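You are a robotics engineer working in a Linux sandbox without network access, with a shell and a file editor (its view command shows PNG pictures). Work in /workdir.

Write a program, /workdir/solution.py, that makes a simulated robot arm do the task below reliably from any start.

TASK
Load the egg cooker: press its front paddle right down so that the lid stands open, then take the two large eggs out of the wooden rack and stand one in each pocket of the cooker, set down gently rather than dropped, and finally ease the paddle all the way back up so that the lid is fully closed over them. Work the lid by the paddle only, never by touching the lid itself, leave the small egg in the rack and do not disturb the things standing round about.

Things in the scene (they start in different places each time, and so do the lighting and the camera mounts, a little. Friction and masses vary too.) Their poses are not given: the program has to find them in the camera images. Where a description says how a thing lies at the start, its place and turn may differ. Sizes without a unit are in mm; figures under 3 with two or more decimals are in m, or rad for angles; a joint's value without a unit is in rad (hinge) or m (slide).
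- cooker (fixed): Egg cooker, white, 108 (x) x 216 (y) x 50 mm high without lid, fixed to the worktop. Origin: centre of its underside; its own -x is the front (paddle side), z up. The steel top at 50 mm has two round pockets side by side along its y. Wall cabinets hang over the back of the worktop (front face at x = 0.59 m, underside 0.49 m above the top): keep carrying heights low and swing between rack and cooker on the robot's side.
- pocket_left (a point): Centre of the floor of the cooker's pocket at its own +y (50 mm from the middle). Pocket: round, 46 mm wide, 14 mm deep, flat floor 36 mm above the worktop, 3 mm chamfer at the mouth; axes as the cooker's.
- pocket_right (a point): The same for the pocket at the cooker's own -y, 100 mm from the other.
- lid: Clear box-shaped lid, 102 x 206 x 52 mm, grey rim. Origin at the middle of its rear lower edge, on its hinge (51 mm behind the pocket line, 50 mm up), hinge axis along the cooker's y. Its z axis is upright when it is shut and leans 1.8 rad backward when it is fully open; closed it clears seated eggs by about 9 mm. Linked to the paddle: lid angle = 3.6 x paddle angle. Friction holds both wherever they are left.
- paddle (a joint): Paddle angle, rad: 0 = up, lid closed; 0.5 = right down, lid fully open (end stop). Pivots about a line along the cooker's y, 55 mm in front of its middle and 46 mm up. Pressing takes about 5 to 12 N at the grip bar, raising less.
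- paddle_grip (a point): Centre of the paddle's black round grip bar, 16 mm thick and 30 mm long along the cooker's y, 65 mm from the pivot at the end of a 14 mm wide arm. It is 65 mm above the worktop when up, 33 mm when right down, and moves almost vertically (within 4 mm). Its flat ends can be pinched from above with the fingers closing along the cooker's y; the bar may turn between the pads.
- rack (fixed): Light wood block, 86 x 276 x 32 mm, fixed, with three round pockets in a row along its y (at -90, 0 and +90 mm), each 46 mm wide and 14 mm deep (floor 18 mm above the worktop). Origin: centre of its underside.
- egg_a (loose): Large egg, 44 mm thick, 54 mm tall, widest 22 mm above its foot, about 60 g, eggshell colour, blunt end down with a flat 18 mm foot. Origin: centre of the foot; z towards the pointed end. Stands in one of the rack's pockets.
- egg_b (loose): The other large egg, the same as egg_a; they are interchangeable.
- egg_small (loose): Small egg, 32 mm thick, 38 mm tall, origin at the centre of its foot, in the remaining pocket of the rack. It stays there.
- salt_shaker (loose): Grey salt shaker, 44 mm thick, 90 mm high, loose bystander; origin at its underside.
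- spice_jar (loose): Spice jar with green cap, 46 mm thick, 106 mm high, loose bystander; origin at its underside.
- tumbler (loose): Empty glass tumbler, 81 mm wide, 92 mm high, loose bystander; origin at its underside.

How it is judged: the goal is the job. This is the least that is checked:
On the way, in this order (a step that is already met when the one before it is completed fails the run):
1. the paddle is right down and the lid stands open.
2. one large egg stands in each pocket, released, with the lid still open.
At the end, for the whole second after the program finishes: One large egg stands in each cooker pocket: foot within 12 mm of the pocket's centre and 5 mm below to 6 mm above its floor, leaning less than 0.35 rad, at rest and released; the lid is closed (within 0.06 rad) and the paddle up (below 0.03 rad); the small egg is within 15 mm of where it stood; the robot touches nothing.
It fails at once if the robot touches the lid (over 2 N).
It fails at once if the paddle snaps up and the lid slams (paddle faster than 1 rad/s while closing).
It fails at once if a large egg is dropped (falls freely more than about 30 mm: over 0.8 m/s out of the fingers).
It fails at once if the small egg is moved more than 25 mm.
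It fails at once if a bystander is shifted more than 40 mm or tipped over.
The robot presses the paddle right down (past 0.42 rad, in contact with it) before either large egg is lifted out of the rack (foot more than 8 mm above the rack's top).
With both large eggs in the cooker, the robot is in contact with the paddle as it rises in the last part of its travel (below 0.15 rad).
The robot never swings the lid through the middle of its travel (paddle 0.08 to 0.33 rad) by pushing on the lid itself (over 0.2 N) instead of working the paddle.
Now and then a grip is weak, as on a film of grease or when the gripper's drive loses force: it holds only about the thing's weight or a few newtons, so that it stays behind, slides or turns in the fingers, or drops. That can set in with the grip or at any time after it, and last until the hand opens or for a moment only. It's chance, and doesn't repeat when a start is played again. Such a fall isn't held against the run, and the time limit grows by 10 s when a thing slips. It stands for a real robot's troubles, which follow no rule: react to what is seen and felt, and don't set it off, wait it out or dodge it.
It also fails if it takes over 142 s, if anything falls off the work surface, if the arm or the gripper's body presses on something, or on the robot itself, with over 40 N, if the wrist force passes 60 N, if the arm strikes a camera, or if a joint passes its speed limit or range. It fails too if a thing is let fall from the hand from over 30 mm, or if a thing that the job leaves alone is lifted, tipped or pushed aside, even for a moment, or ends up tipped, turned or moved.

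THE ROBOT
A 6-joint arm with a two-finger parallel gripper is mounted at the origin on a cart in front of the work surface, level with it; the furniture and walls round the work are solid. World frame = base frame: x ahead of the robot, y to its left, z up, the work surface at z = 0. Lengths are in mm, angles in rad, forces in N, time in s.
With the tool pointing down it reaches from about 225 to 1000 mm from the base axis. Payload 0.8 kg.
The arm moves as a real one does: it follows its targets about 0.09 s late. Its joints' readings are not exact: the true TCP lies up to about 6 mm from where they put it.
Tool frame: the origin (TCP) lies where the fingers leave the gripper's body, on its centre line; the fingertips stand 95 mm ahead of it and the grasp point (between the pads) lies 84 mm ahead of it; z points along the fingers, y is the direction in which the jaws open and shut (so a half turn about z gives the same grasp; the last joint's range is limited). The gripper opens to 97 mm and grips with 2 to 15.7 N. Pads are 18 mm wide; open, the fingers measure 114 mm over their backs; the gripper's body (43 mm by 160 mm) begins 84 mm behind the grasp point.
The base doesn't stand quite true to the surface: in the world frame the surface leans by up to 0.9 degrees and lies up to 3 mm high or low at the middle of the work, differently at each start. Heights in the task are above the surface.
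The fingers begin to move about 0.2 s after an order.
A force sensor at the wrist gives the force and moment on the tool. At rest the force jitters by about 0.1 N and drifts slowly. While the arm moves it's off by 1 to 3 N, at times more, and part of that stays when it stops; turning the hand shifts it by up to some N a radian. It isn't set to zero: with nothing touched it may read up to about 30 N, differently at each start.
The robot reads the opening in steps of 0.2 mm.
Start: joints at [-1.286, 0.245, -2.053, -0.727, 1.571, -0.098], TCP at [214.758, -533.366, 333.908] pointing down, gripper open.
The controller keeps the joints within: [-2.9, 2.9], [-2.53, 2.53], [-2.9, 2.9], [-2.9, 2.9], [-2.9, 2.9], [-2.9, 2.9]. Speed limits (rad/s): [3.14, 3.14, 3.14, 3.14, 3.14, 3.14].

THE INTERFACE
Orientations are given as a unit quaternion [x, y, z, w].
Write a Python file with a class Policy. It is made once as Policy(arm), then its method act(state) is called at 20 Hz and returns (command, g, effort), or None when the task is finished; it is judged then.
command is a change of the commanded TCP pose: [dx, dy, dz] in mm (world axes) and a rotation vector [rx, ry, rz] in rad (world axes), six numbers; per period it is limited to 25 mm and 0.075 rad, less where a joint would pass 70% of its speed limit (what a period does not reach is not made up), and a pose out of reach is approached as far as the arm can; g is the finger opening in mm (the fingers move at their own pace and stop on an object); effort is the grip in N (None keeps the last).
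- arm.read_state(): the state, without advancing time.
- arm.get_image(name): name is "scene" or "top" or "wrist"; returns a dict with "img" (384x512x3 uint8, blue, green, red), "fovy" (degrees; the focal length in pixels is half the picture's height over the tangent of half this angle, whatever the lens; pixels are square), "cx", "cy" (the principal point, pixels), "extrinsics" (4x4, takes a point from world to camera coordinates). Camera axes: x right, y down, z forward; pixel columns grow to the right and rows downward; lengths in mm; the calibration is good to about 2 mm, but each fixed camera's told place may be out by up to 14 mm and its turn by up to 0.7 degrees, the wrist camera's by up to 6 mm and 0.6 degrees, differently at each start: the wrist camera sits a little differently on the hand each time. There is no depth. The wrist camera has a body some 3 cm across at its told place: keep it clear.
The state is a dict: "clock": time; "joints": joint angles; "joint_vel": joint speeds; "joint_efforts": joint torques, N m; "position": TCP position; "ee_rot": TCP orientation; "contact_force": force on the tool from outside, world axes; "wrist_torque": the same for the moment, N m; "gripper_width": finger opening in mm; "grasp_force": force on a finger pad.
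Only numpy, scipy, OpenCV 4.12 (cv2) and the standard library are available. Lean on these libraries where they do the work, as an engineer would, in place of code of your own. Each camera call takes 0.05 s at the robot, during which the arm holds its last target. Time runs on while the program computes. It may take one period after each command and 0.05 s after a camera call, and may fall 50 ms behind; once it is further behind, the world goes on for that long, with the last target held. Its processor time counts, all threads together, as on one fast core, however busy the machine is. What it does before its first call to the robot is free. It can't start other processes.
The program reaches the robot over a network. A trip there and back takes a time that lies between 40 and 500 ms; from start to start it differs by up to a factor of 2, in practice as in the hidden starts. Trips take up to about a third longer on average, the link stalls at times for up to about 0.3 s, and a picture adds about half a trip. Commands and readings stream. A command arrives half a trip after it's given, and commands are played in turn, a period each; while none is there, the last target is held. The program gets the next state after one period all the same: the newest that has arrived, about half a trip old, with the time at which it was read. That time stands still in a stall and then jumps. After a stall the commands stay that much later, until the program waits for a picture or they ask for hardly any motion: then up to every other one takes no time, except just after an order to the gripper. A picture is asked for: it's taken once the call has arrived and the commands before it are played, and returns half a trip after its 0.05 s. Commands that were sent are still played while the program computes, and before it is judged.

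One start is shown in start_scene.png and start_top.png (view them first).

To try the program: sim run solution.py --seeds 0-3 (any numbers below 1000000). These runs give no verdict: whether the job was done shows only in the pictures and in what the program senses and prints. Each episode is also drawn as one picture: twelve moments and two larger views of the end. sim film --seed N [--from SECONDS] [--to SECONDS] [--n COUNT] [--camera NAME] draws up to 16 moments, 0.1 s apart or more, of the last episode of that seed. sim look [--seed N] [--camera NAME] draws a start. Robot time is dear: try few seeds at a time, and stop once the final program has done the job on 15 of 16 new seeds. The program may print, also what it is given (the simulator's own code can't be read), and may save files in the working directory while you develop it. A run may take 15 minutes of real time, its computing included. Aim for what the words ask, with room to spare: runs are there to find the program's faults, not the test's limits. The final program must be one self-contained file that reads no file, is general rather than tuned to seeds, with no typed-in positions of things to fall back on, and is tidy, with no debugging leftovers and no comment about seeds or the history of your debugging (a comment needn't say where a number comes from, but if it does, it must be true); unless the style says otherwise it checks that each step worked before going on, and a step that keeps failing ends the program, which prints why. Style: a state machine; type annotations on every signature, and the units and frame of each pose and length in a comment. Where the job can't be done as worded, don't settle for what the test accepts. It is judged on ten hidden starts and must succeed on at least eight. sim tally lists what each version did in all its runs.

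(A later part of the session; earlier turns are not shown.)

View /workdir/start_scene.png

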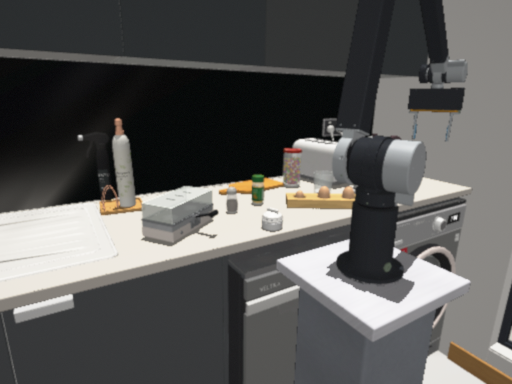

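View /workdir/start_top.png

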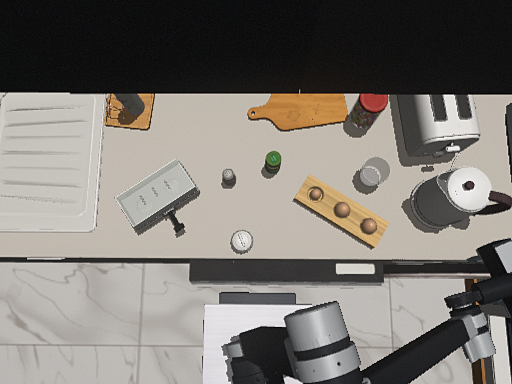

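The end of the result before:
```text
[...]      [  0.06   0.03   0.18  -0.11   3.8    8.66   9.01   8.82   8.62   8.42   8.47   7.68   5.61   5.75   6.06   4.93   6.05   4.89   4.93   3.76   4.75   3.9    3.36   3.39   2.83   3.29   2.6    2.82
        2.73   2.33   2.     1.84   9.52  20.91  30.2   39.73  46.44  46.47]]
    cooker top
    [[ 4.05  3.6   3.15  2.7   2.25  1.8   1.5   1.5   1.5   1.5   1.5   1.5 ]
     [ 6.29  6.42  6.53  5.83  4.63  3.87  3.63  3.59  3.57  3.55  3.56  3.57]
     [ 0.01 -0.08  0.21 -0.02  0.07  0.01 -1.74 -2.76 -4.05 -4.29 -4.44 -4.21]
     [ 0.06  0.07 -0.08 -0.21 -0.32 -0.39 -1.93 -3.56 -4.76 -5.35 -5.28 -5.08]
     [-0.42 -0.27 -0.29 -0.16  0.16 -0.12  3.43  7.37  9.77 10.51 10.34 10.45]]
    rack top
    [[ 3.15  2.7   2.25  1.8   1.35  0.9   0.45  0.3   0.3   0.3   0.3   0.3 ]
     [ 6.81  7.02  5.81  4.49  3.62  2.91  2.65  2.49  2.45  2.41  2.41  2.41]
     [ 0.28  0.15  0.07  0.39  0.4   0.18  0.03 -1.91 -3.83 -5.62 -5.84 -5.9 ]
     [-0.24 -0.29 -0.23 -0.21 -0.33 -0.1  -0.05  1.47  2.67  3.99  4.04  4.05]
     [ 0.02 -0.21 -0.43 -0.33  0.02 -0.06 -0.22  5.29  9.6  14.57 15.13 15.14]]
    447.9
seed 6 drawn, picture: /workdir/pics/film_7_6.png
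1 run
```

```bash
cd /workdir; python3 dev/show.py data/p2_467.5.pkl c0 c1 c2 c3 r1 scene; cp dev/m.png dev/m2.png; python3 dev/show.py data/p2_447.9.pkl r0 c0 c2 c3
```

View /workdir/dev/m2.png

View /workdir/dev/m.png

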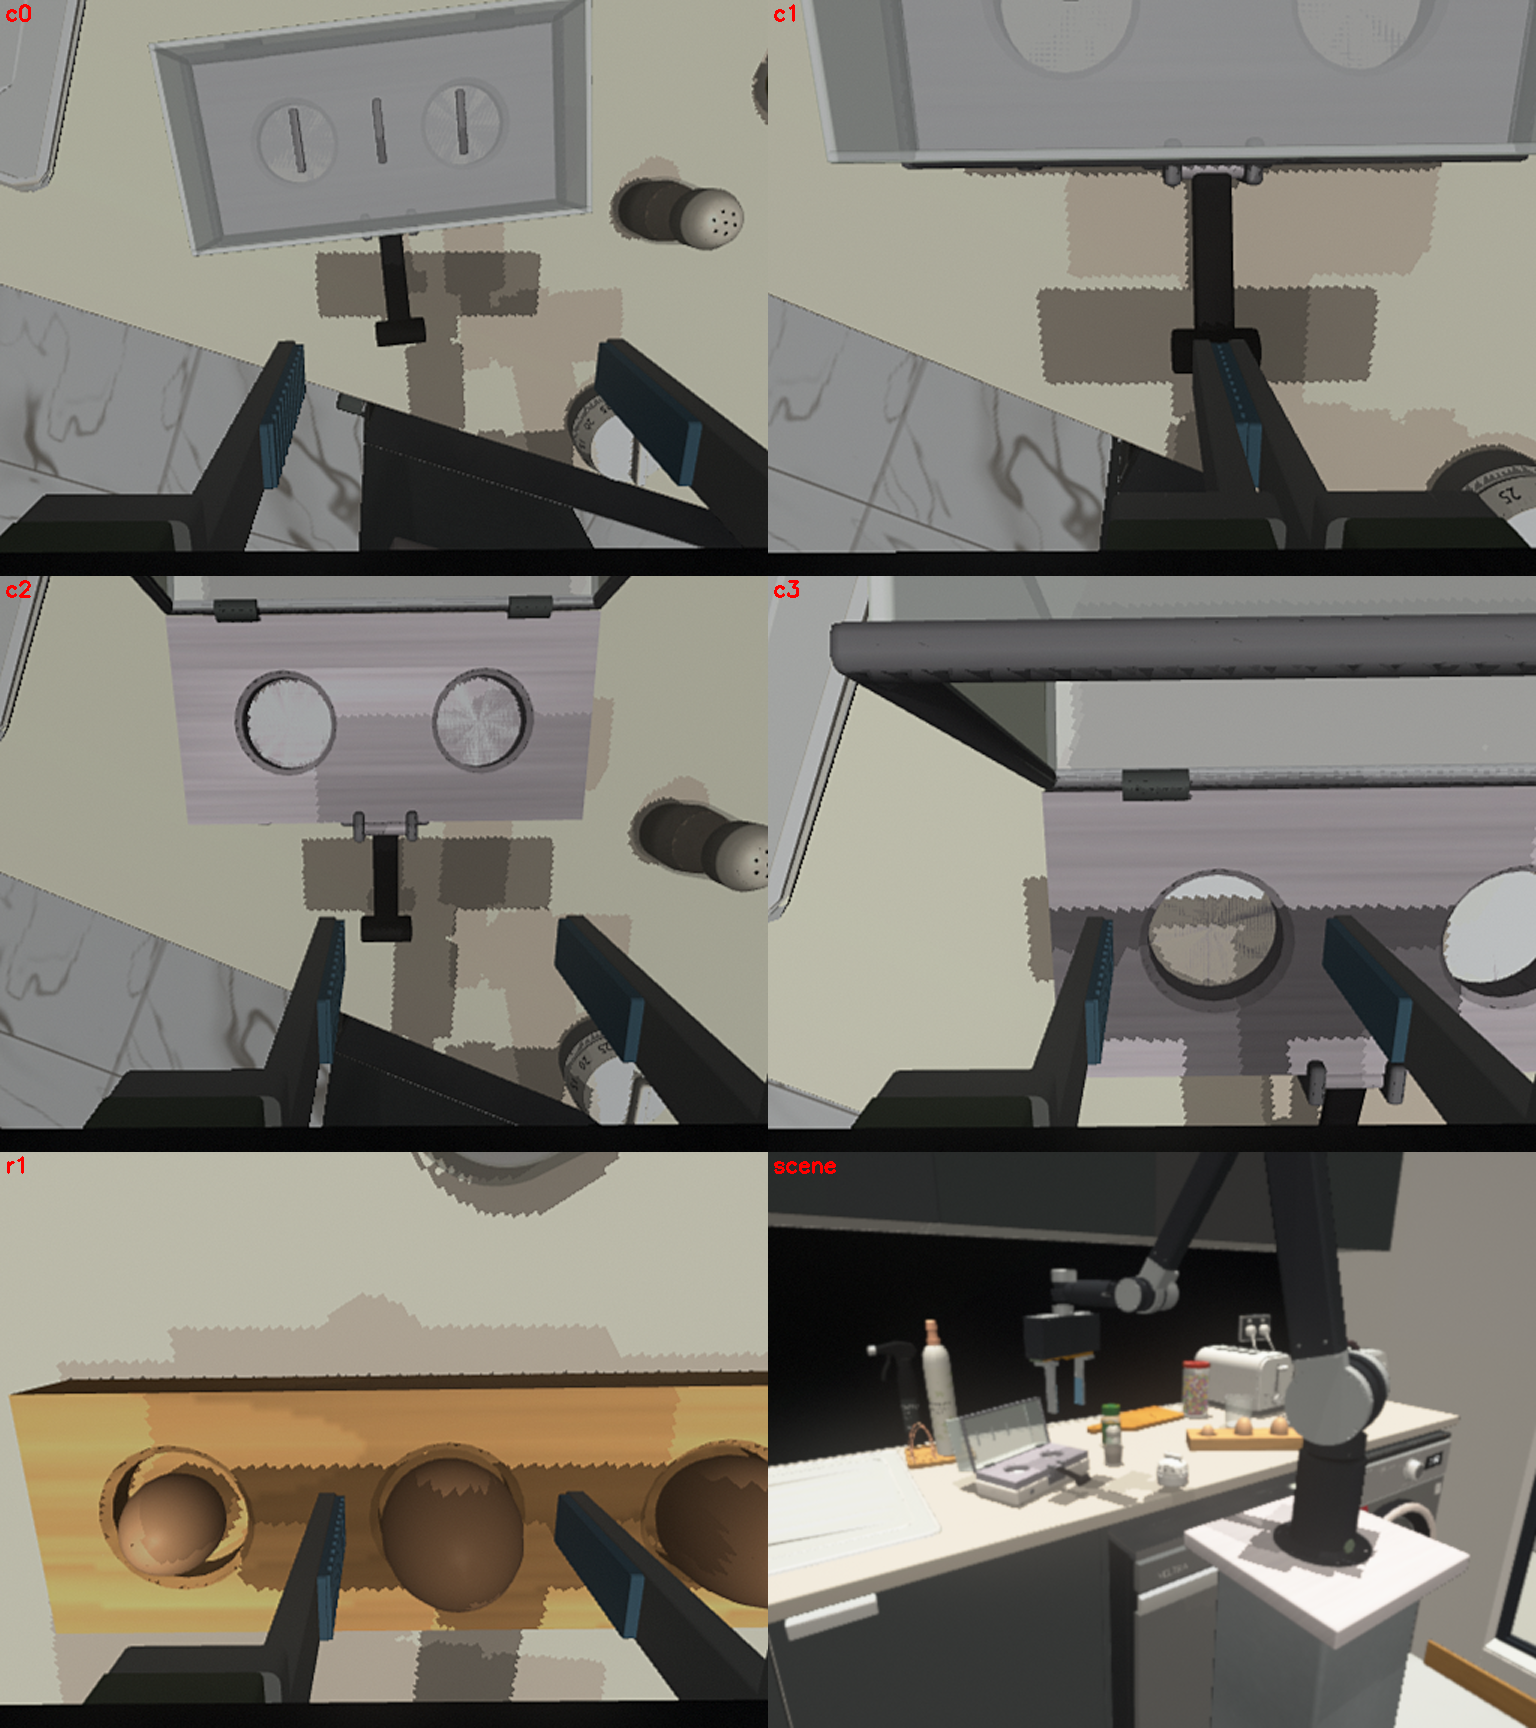

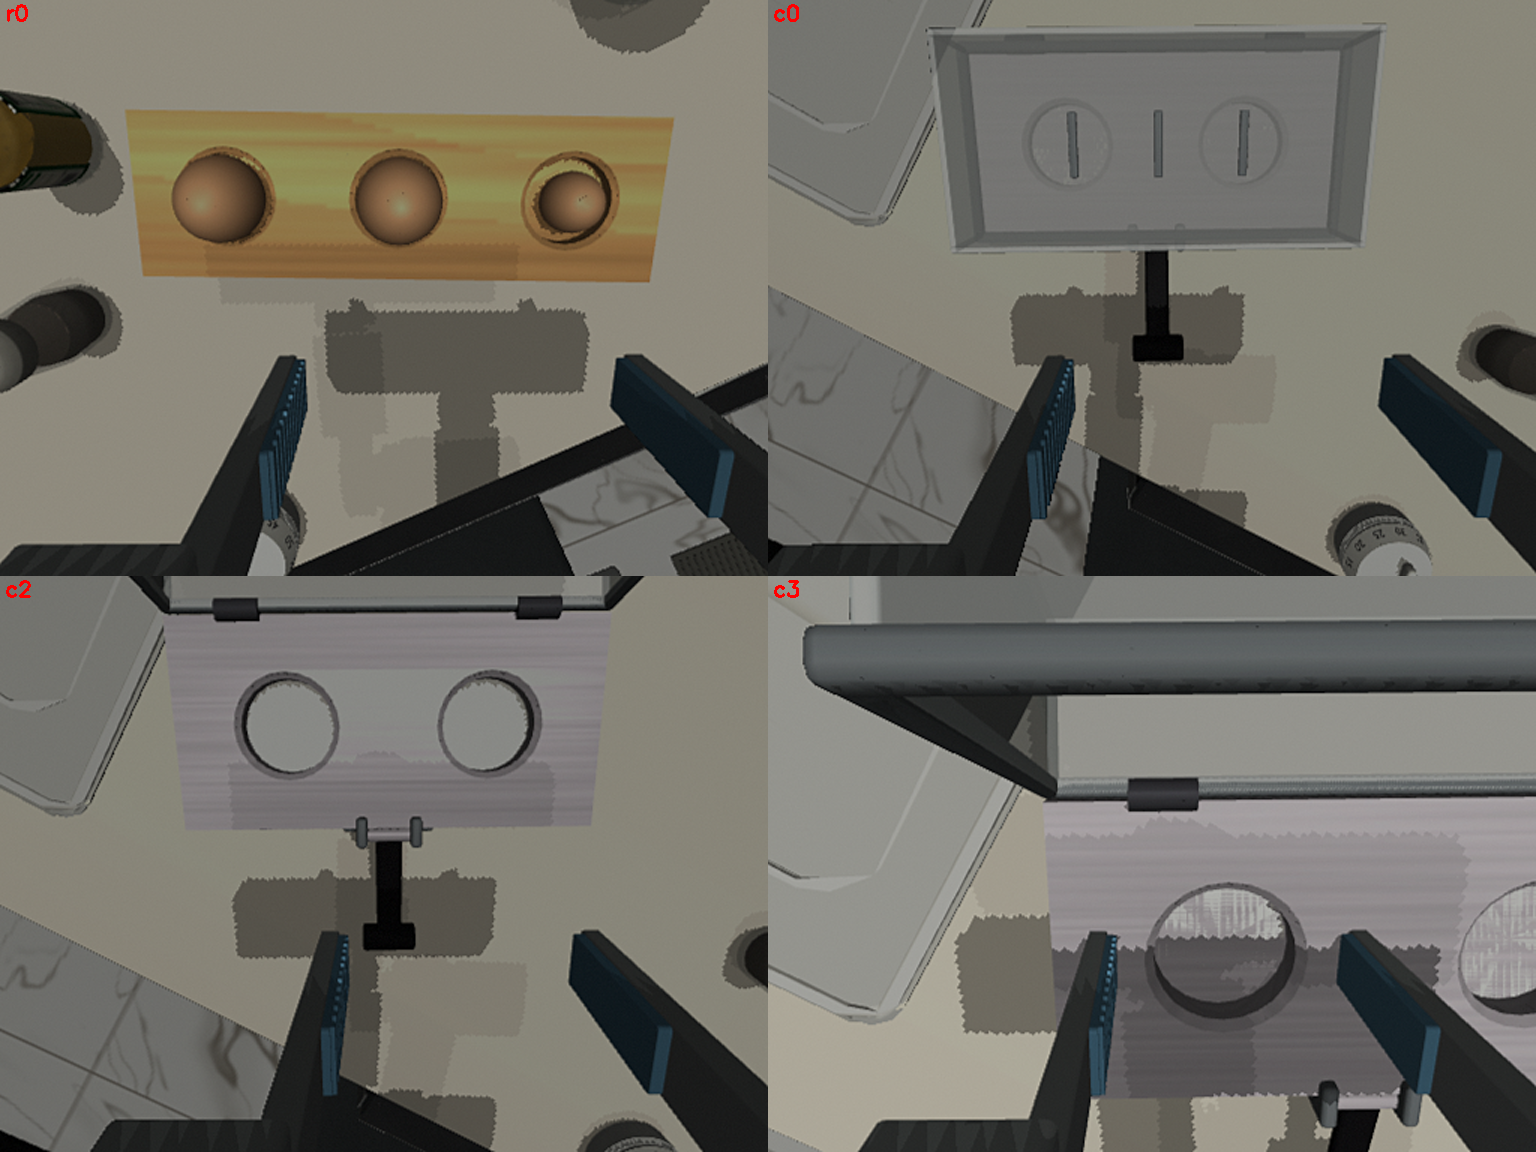

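```bash
cd /workdir; cat > dev/t2.py <<'E'
from p2 import *
out=[]
for f,ks in (('p2_467.5',['r0','c0','c2','r1']),('p2_447.9',['r0','c0','c2','r1']),('p1_45.577',['r1','r2','c2'])):
    p,l=pickle.load(open(f'data/{f}.pkl','rb'))
    if 'w0' in p: M=p['w0'][0]['extrinsics']@TT(p['w0'][1]); print(np.linalg.inv(M)[:3,3],p['w0'][0]['cx'],p['w0'][0]['fovy'])
    for k in ks:
        h=View({**p[k][0],'extrinsics':M}); w=p[k][1]['gripper_width']/2
        for gap in (0,.4,.8):
            def pp(x,P):
                P=P.copy(); P[:,1]=np.sign(P[:,1])*(w+gap+(abs(P[:,1])-w)*x[3]/3); P[:,2]=95-(95-P[:,2])*x[4]/50; P[:,0]*=x[5]/9; P[:,0]+=np.sign(P[:,1])*x[6]
                return h.project(P+x[:3])
            print(f,k,w,gap,*fit(np.clip(-chroma(h.img),0,.2),[box((-9,9),(s*w,s*(w+3)),(45,95)) for s in(-1,1)],pp,[0,0,0,3,50,9,0],np.array([10,10,10,5,20,5,5]),[15,6,3,2,2],.02))
    for k in ks[:2]+ks[-1:]:
        I=p[k][0]['img'].astype(np.float32)+3; L=np.log(I)
        out.append(np.hstack([np.clip((L[...,2]-L[...,1])*500,0,255),np.clip((L[...,1]-L[...,0])*250+30,0,255),np.clip(((I[...,1]-I[...,0])/np.maximum(I[...,2]-I[...,0],1))*255,0,255)]))
cv2.imwrite('dev/m.png',np.vstack([out[i] for i in (0,2,3,4,6,7)]))
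E
python3 dev/t2.py
```

View /workdir/dev/m.png

```text
[ 72.9  -22.98 -58.09] 253.77493723208377 58.463709734132706
p2_467.5 r0 48.285000000000004 0 [ 0.84  0.23  3.    3.12 50.3   8.32  0.35] 1.0
p2_467.5 r0 48.285000000000004 0.4 [ 0.25  0.41  4.29  3.12 50.74  8.4   0.36] 1.0
p2_467.5 r0 48.285000000000004 0.8 [-0.34  0.6   5.54  3.15 51.13  8.47  0.37] 1.0
p2_467.5 c0 48.285000000000004 0 [ 0.77  0.25  2.99  3.17 50.2   8.32  0.32] 0.9936708860759493
p2_467.5 c0 48.285000000000004 0.4 [ 0.17  0.45  4.28  3.2  50.59  8.39  0.32] 0.9936708860759493
p2_467.5 c0 48.285000000000004 0.8 [-0.42  0.64  5.59  3.23 51.02  8.46  0.32] 0.9936708860759493
p2_467.5 c2 34.964999999999996 0 [ 0.79  0.28  2.81  3.13 49.92  8.26  0.2 ] 1.0
p2_467.5 c2 34.964999999999996 0.4 [-0.05  0.55  4.59  3.17 50.49  8.35  0.22] 1.0
p2_467.5 c2 34.964999999999996 0.8 [-0.87  0.82  6.38  3.21 51.06  8.44  0.2 ] 1.0
p2_467.5 r1 34.964999999999996 0 [ 0.9   0.25  2.6   3.04 49.89  8.24  0.22] 1.0
p2_467.5 r1 34.964999999999996 0.4 [ 0.09  0.52  4.41  3.07 50.49  8.33  0.2 ] 1.0
p2_467.5 r1 34.964999999999996 0.8 [-0.76  0.79  6.2   3.11 51.04  8.43  0.21] 1.0
[ 72.89 -22.97 -58.09] 253.77493723208377 58.463709734132706
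p2_447.9 r0 48.285000000000004 0 [-0.58  2.   -6.02  3.17 50.27  8.39  0.23] 0.9942528735632183
p2_447.9 r0 48.285000000000004 0.4 [-1.22  2.21 -4.83  3.21 50.62  8.45  0.25] 1.0
p2_447.9 r0 48.285000000000004 0.8 [-1.83  2.41 -3.62  3.24 51.04  8.52  0.26] 0.9886363636363636
p2_447.9 c0 48.285000000000004 0 [-0.52  2.03 -5.96  3.19 50.24  8.37  0.12] 0.9942857142857143
p2_447.9 c0 48.285000000000004 0.4 [-1.16  2.23 -4.77  3.24 50.6   8.43  0.15] 1.0
p2_447.9 c0 48.285000000000004 0.8 [-1.8   2.46 -3.54  3.29 50.98  8.51  0.14] 0.9942528735632183
p2_447.9 c2 34.964999999999996 0 [-0.6   2.02 -6.12  3.09 50.17  8.41  0.22] 0.9698795180722891
p2_447.9 c2 34.964999999999996 0.4 [-1.39  2.29 -4.43  3.11 50.82  8.51  0.2 ] 0.9879518072289156
p2_447.9 c2 34.964999999999996 0.8 [-2.3   2.6  -2.67  3.19 51.43  8.58  0.2 ] 0.9940476190476191
p2_447.9 r1 34.964999999999996 0 [-0.52  2.05 -6.15  3.13 50.07  8.37  0.06] 0.9940119760479041
p2_447.9 r1 34.964999999999996 0.4 [-1.53  2.21 -4.58  3.1  49.72  8.53  0.39] 0.8963414634146342
p2_447.9 r1 34.964999999999996 0.8 [-2.17  2.63 -2.81  3.2  51.23  8.56  0.03] 0.9940119760479041
p1_45.577 r1 48.285000000000004 0 [-0.46 -1.51 -3.76  3.18 49.57  8.34  0.29] 0.9940476190476191
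p1_45.577 r1 48.285000000000004 0.4 [-1.06 -1.32 -2.51  3.2  49.99  8.42  0.28] 0.9940476190476191
p1_45.577 r1 48.285000000000004 0.8 [-1.65 -1.15 -1.25  3.21 50.47  8.49  0.27] 1.0
p1_45.577 r2 48.285000000000004 0 [-0.43 -1.49 -3.63  3.2  49.64  8.31  0.24] 0.9940476190476191
p1_45.577 r2 48.285000000000004 0.4 [-1.04 -1.31 -2.37  3.23 50.07  8.38  0.25] 0.9880952380952381
p1_45.577 r2 48.285000000000004 0.8 [-1.65 -1.13 -1.11  3.25 50.5   8.46  0.24] 1.0
p1_45.577 c2 27.4725 0 [-0.5  -1.52 -3.8   3.1  49.37  8.35  0.11] 1.0
p1_45.577 c2 27.4725 0.4 [-1.57 -1.21 -1.64  3.15 50.06  8.46  0.13] 1.0
p1_45.577 c2 27.4725 0.8 [-2.64 -0.89  0.54  3.19 50.79  8.58  0.12] 1.0
[ WARN:0@1.656] global loadsave.cpp:1063 imwrite_ Unsupported depth image for selected encoder is fallbacked to CV_8U.
```

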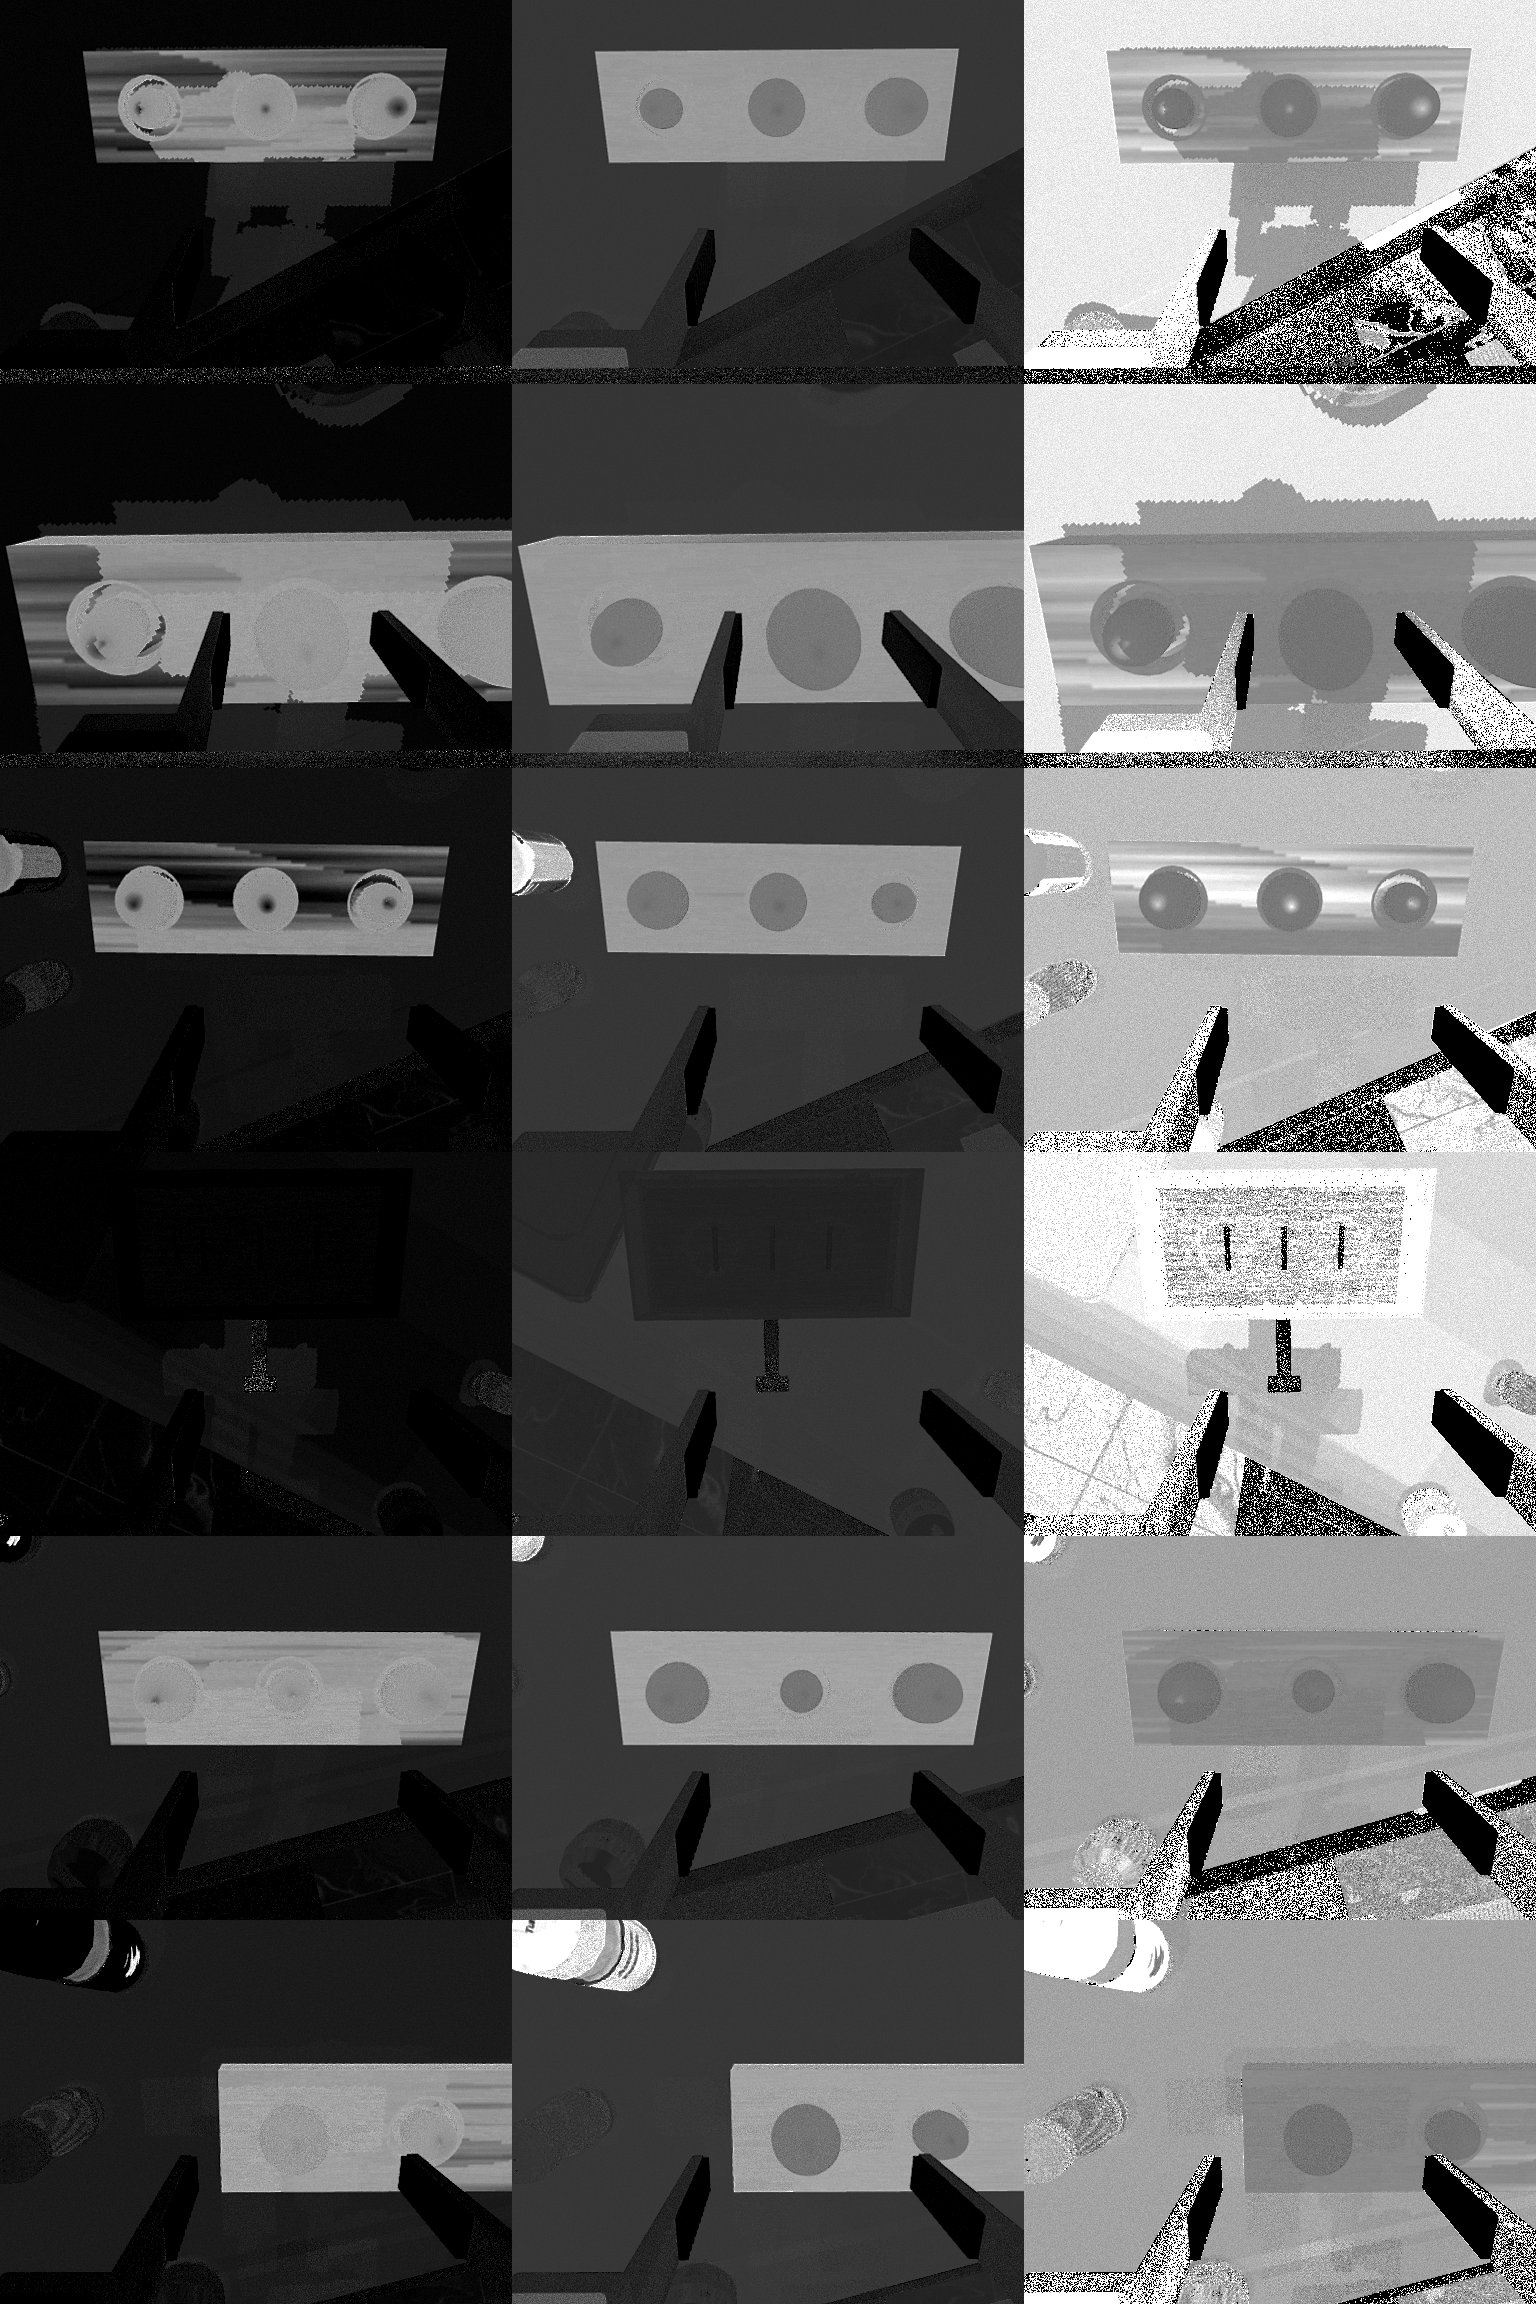

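```bash
cd /workdir; cat > dev/t3.py <<'E'
from p2 import *
def yel(img):
    f=img.astype(np.float32)+3; return np.log(f[...,1]/f[...,0])
t=np.r_[np.linspace(-np.arccos(9/22),0,6)[:-1],np.linspace(0,np.pi/2,10)]
EGG=np.array([[22*np.cos(u)*np.cos(a),22*np.cos(u)*np.sin(a),(32 if u>0 else 24.1)*np.sin(u)] for u in t for a in a_])
for f in ('p2_467.5','p2_447.9'):
    p,l=pickle.load(open(f'data/{f}.pkl','rb')); rack,ck=p['poses']
    M=p['w0'][0]['extrinsics']@TT(p['w0'][1]); w=48.285
    for k in ('w0','r0','c0'):
      h=View({**p[k][0],'extrinsics':M})
      print('pads',*fit(-yel(h.img).clip(-.15,0),[box((-8.35,8.35),(s*w,s*(w+3.1)),(43,93)) for s in(-1,1)],lambda x,P:h.project(place(x,P)),[0,0,0,0],np.array([10,10,10,.01]),[18,6,3,2],.015))
    for k,ys in (('r0',(-90,0,90)),('r1',(0,))):
        v=View(p[k][0]); Y=yel(v.img); print(np.median(Y), [Y[tuple(v.project(place(rack,P)).astype(int)[::-1])] for P in ([5,5,50],[0,45,32])])
        F=-np.minimum(abs(Y-.35),.15)
        for y in ys:
            print(k,y,*fit(F,[EGG],lambda x,P:v.project(place(rack,P*x[2]+[x[0],y+x[1],18+22*x[2]])),[0,0,.87],np.array([5,5,.2]),[12,4,2],.02),
              *fit(F,[EGG],lambda x,P:v.project(place(rack,R.from_rotvec([x[3],x[4],0]).apply(P)+[x[0],y+x[1],40+x[2]])),[0,0,0,0,0],np.array([5,5,5,.5,.5]),[8,4,2],.02),
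              *fit(-Y,[EGG],lambda x,P:v.project(place(rack,R.from_rotvec([x[3],x[4],0]).apply(P)+[x[0],y+x[1],40+x[2]])),[0,0,0,0,0],np.array([5,5,5,.5,.5]),[8,4,2],.02))
d=pickle.load(open('dev/p0.pkl','rb'))['top']; o=[]
for i in range(1,13):
    d['img']=cv2.imread(f'pics/look_{i}.png'); v=View(d); Y=yel(v.img); o.append(np.clip(Y[80:280]*300+50,0,255).astype(np.uint8))
    print(i,np.median(Y[130:240,100:400]),end=' ')
    for c in find_paddle(v):
        if abs(c[4]-6.8)+abs(c[5]-20)>12: continue
        X,q=fit(-Y,[np.vstack([LID,box((-54,54),(-108,108),(0,50))])],lambda x,P:v.project(place(x,P)),[*place(np.array([c[1],c[2],0,c[3]]),[117,0,0]),c[3]],np.array([20,20,.1,.2]),[8,4,2],.01); print(X[[0,1,3]],round(q,2),end=';')
    print()
cv2.imwrite('dev/m.png',np.vstack([np.hstack(o[i*3:i*3+3]) for i in range(4)]))
E
python3 dev/t3.py
```

View /workdir/dev/m.png

```text
pads [ 0.81  0.25  4.76 -0.01] 0.9936305732484076
pads [ 0.86  0.25  4.77 -0.01] 0.9808917197452229
pads [ 0.79  0.23  4.76 -0.01] 1.0
0.094187155 [np.float32(0.34437743), np.float32(0.49532145)]
r0 -90 [0.24 0.24 1.  ] 1.0 [ 0.14  0.09 -0.18 -0.02  0.02] 1.0 [ 0.09  0.09 -0.18 -0.02  0.02] 1.0
r0 0 [0.3  0.47 1.  ] 1.0 [ 0.32  0.5  -1.39  0.05 -0.03] 1.0 [ 0.26  0.46 -1.43  0.05 -0.03] 1.0
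r0 90 [ 0.17 -0.1   0.72] 0.9772727272727273 [ -2.04  21.74 -71.39   0.12  -0.4 ] 0.4423076923076923 [ -2.84  22.17 -73.48   0.13   0.24] 0.43137254901960786
0.09653795 [np.float32(0.33950713), np.float32(0.04348511)]
r1 0 [-0.06  0.56  1.  ] 0.9903846153846154 [ 0.1   0.6   0.43 -0.    0.  ] 0.9903846153846154 [ 0.02  0.54  0.23 -0.01  0.  ] 1.0
pads [-0.57  2.05 -4.32 -0.  ] 0.9885714285714285
pads [-0.53  1.97 -4.33 -0.  ] 0.9771428571428571
pads [-0.48  2.02 -4.31 -0.  ] 0.9942857142857143
0.0960147 [np.float32(0.34905103), np.float32(0.4855078)]
r0 -90 [0.22 0.33 0.72] 0.9777777777777777 [-0.69 -2.65  4.34 -0.28  0.02] 0.23214285714285715 [ -6.85 -25.15 -67.73  -0.06  -0.05] 0.37735849056603776
r0 0 [ 0.19 -0.    1.  ] 0.9836065573770492 [ 0.17 -0.07 -0.87 -0.01 -0.03] 1.0 [ 0.07 -0.08 -0.8  -0.01 -0.  ] 1.0
r0 90 [0.18 0.08 0.99] 1.0 [ 0.05  0.41 -1.18  0.    0.01] 1.0 [-0.07  0.6  -1.61  0.01  0.  ] 1.0
0.0953102 [np.float32(0.3222876), np.float32(0.0215062)]
r1 0 [-0.46 -0.22  1.  ] 0.963963963963964 [-0.22 -0.09  0.62  0.    0.02] 0.9459459459459459 [-0.51 -0.21  0.08 -0.    0.01] 0.9819819819819819
1 0.12475167 [448.48 306.69   0.74] 0.71;[448.5  306.66   0.74] 0.72;[448.59 306.7    0.74] 0.71;
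2 0.086509265 [449.03 343.99   0.46] 0.59;[448.93 343.85   0.45] 0.59;
3 0.05472488 [459.95 265.73   0.61] 0.56;[460.01 265.65   0.61] 0.53;[459.82 265.79   0.61] 0.54;
4 0.07484785 [421.16 299.39   0.45] 0.62;[421.29 299.3    0.45] 0.62;[421.22 299.38   0.45] 0.61;
5 0.100881234 [474.82 298.07   0.51] 0.49;[474.85 297.98   0.51] 0.49;[527.75 112.56   1.18] 0.05;[474.76 298.03   0.5 ] 0.48;
6 0.050643753 [495.09 366.14   0.5 ] 0.46;[495.22 366.13   0.5 ] 0.48;
7 0.07122749 [458.02 371.69   0.49] 0.81;[595.56 112.97   1.29] 0.14;[457.98 371.55   0.49] 0.81;[594.42 113.81   1.24] 0.17;[453.47 210.67   1.33] 0.05;[457.88 371.68   0.49] 0.84;
8 0.12783337 [419.87 322.29   0.68] 0.52;[419.94 322.34   0.68] 0.52;[517.86 118.75   1.66] 0.01;[419.77 322.38   0.68] 0.52;
9 0.07825223 [421.04 301.21   0.65] 0.58;[420.91 301.29   0.65] 0.59;[536.86 140.77   1.43] 0.08;[544.01 -19.25  -1.39] 0.12;[420.95 301.26   0.65] 0.63;
10 0.08191716 [441.91 330.19   0.47] 0.48;
11 0.06569528 [415.23 342.33   0.39] 0.57;[415.25 342.38   0.39] 0.57;
12 0.061300494 [468.58 346.02   0.42] 0.44;[468.72 345.86   0.42] 0.44;[463.75 357.37   0.43] 0.48;
```

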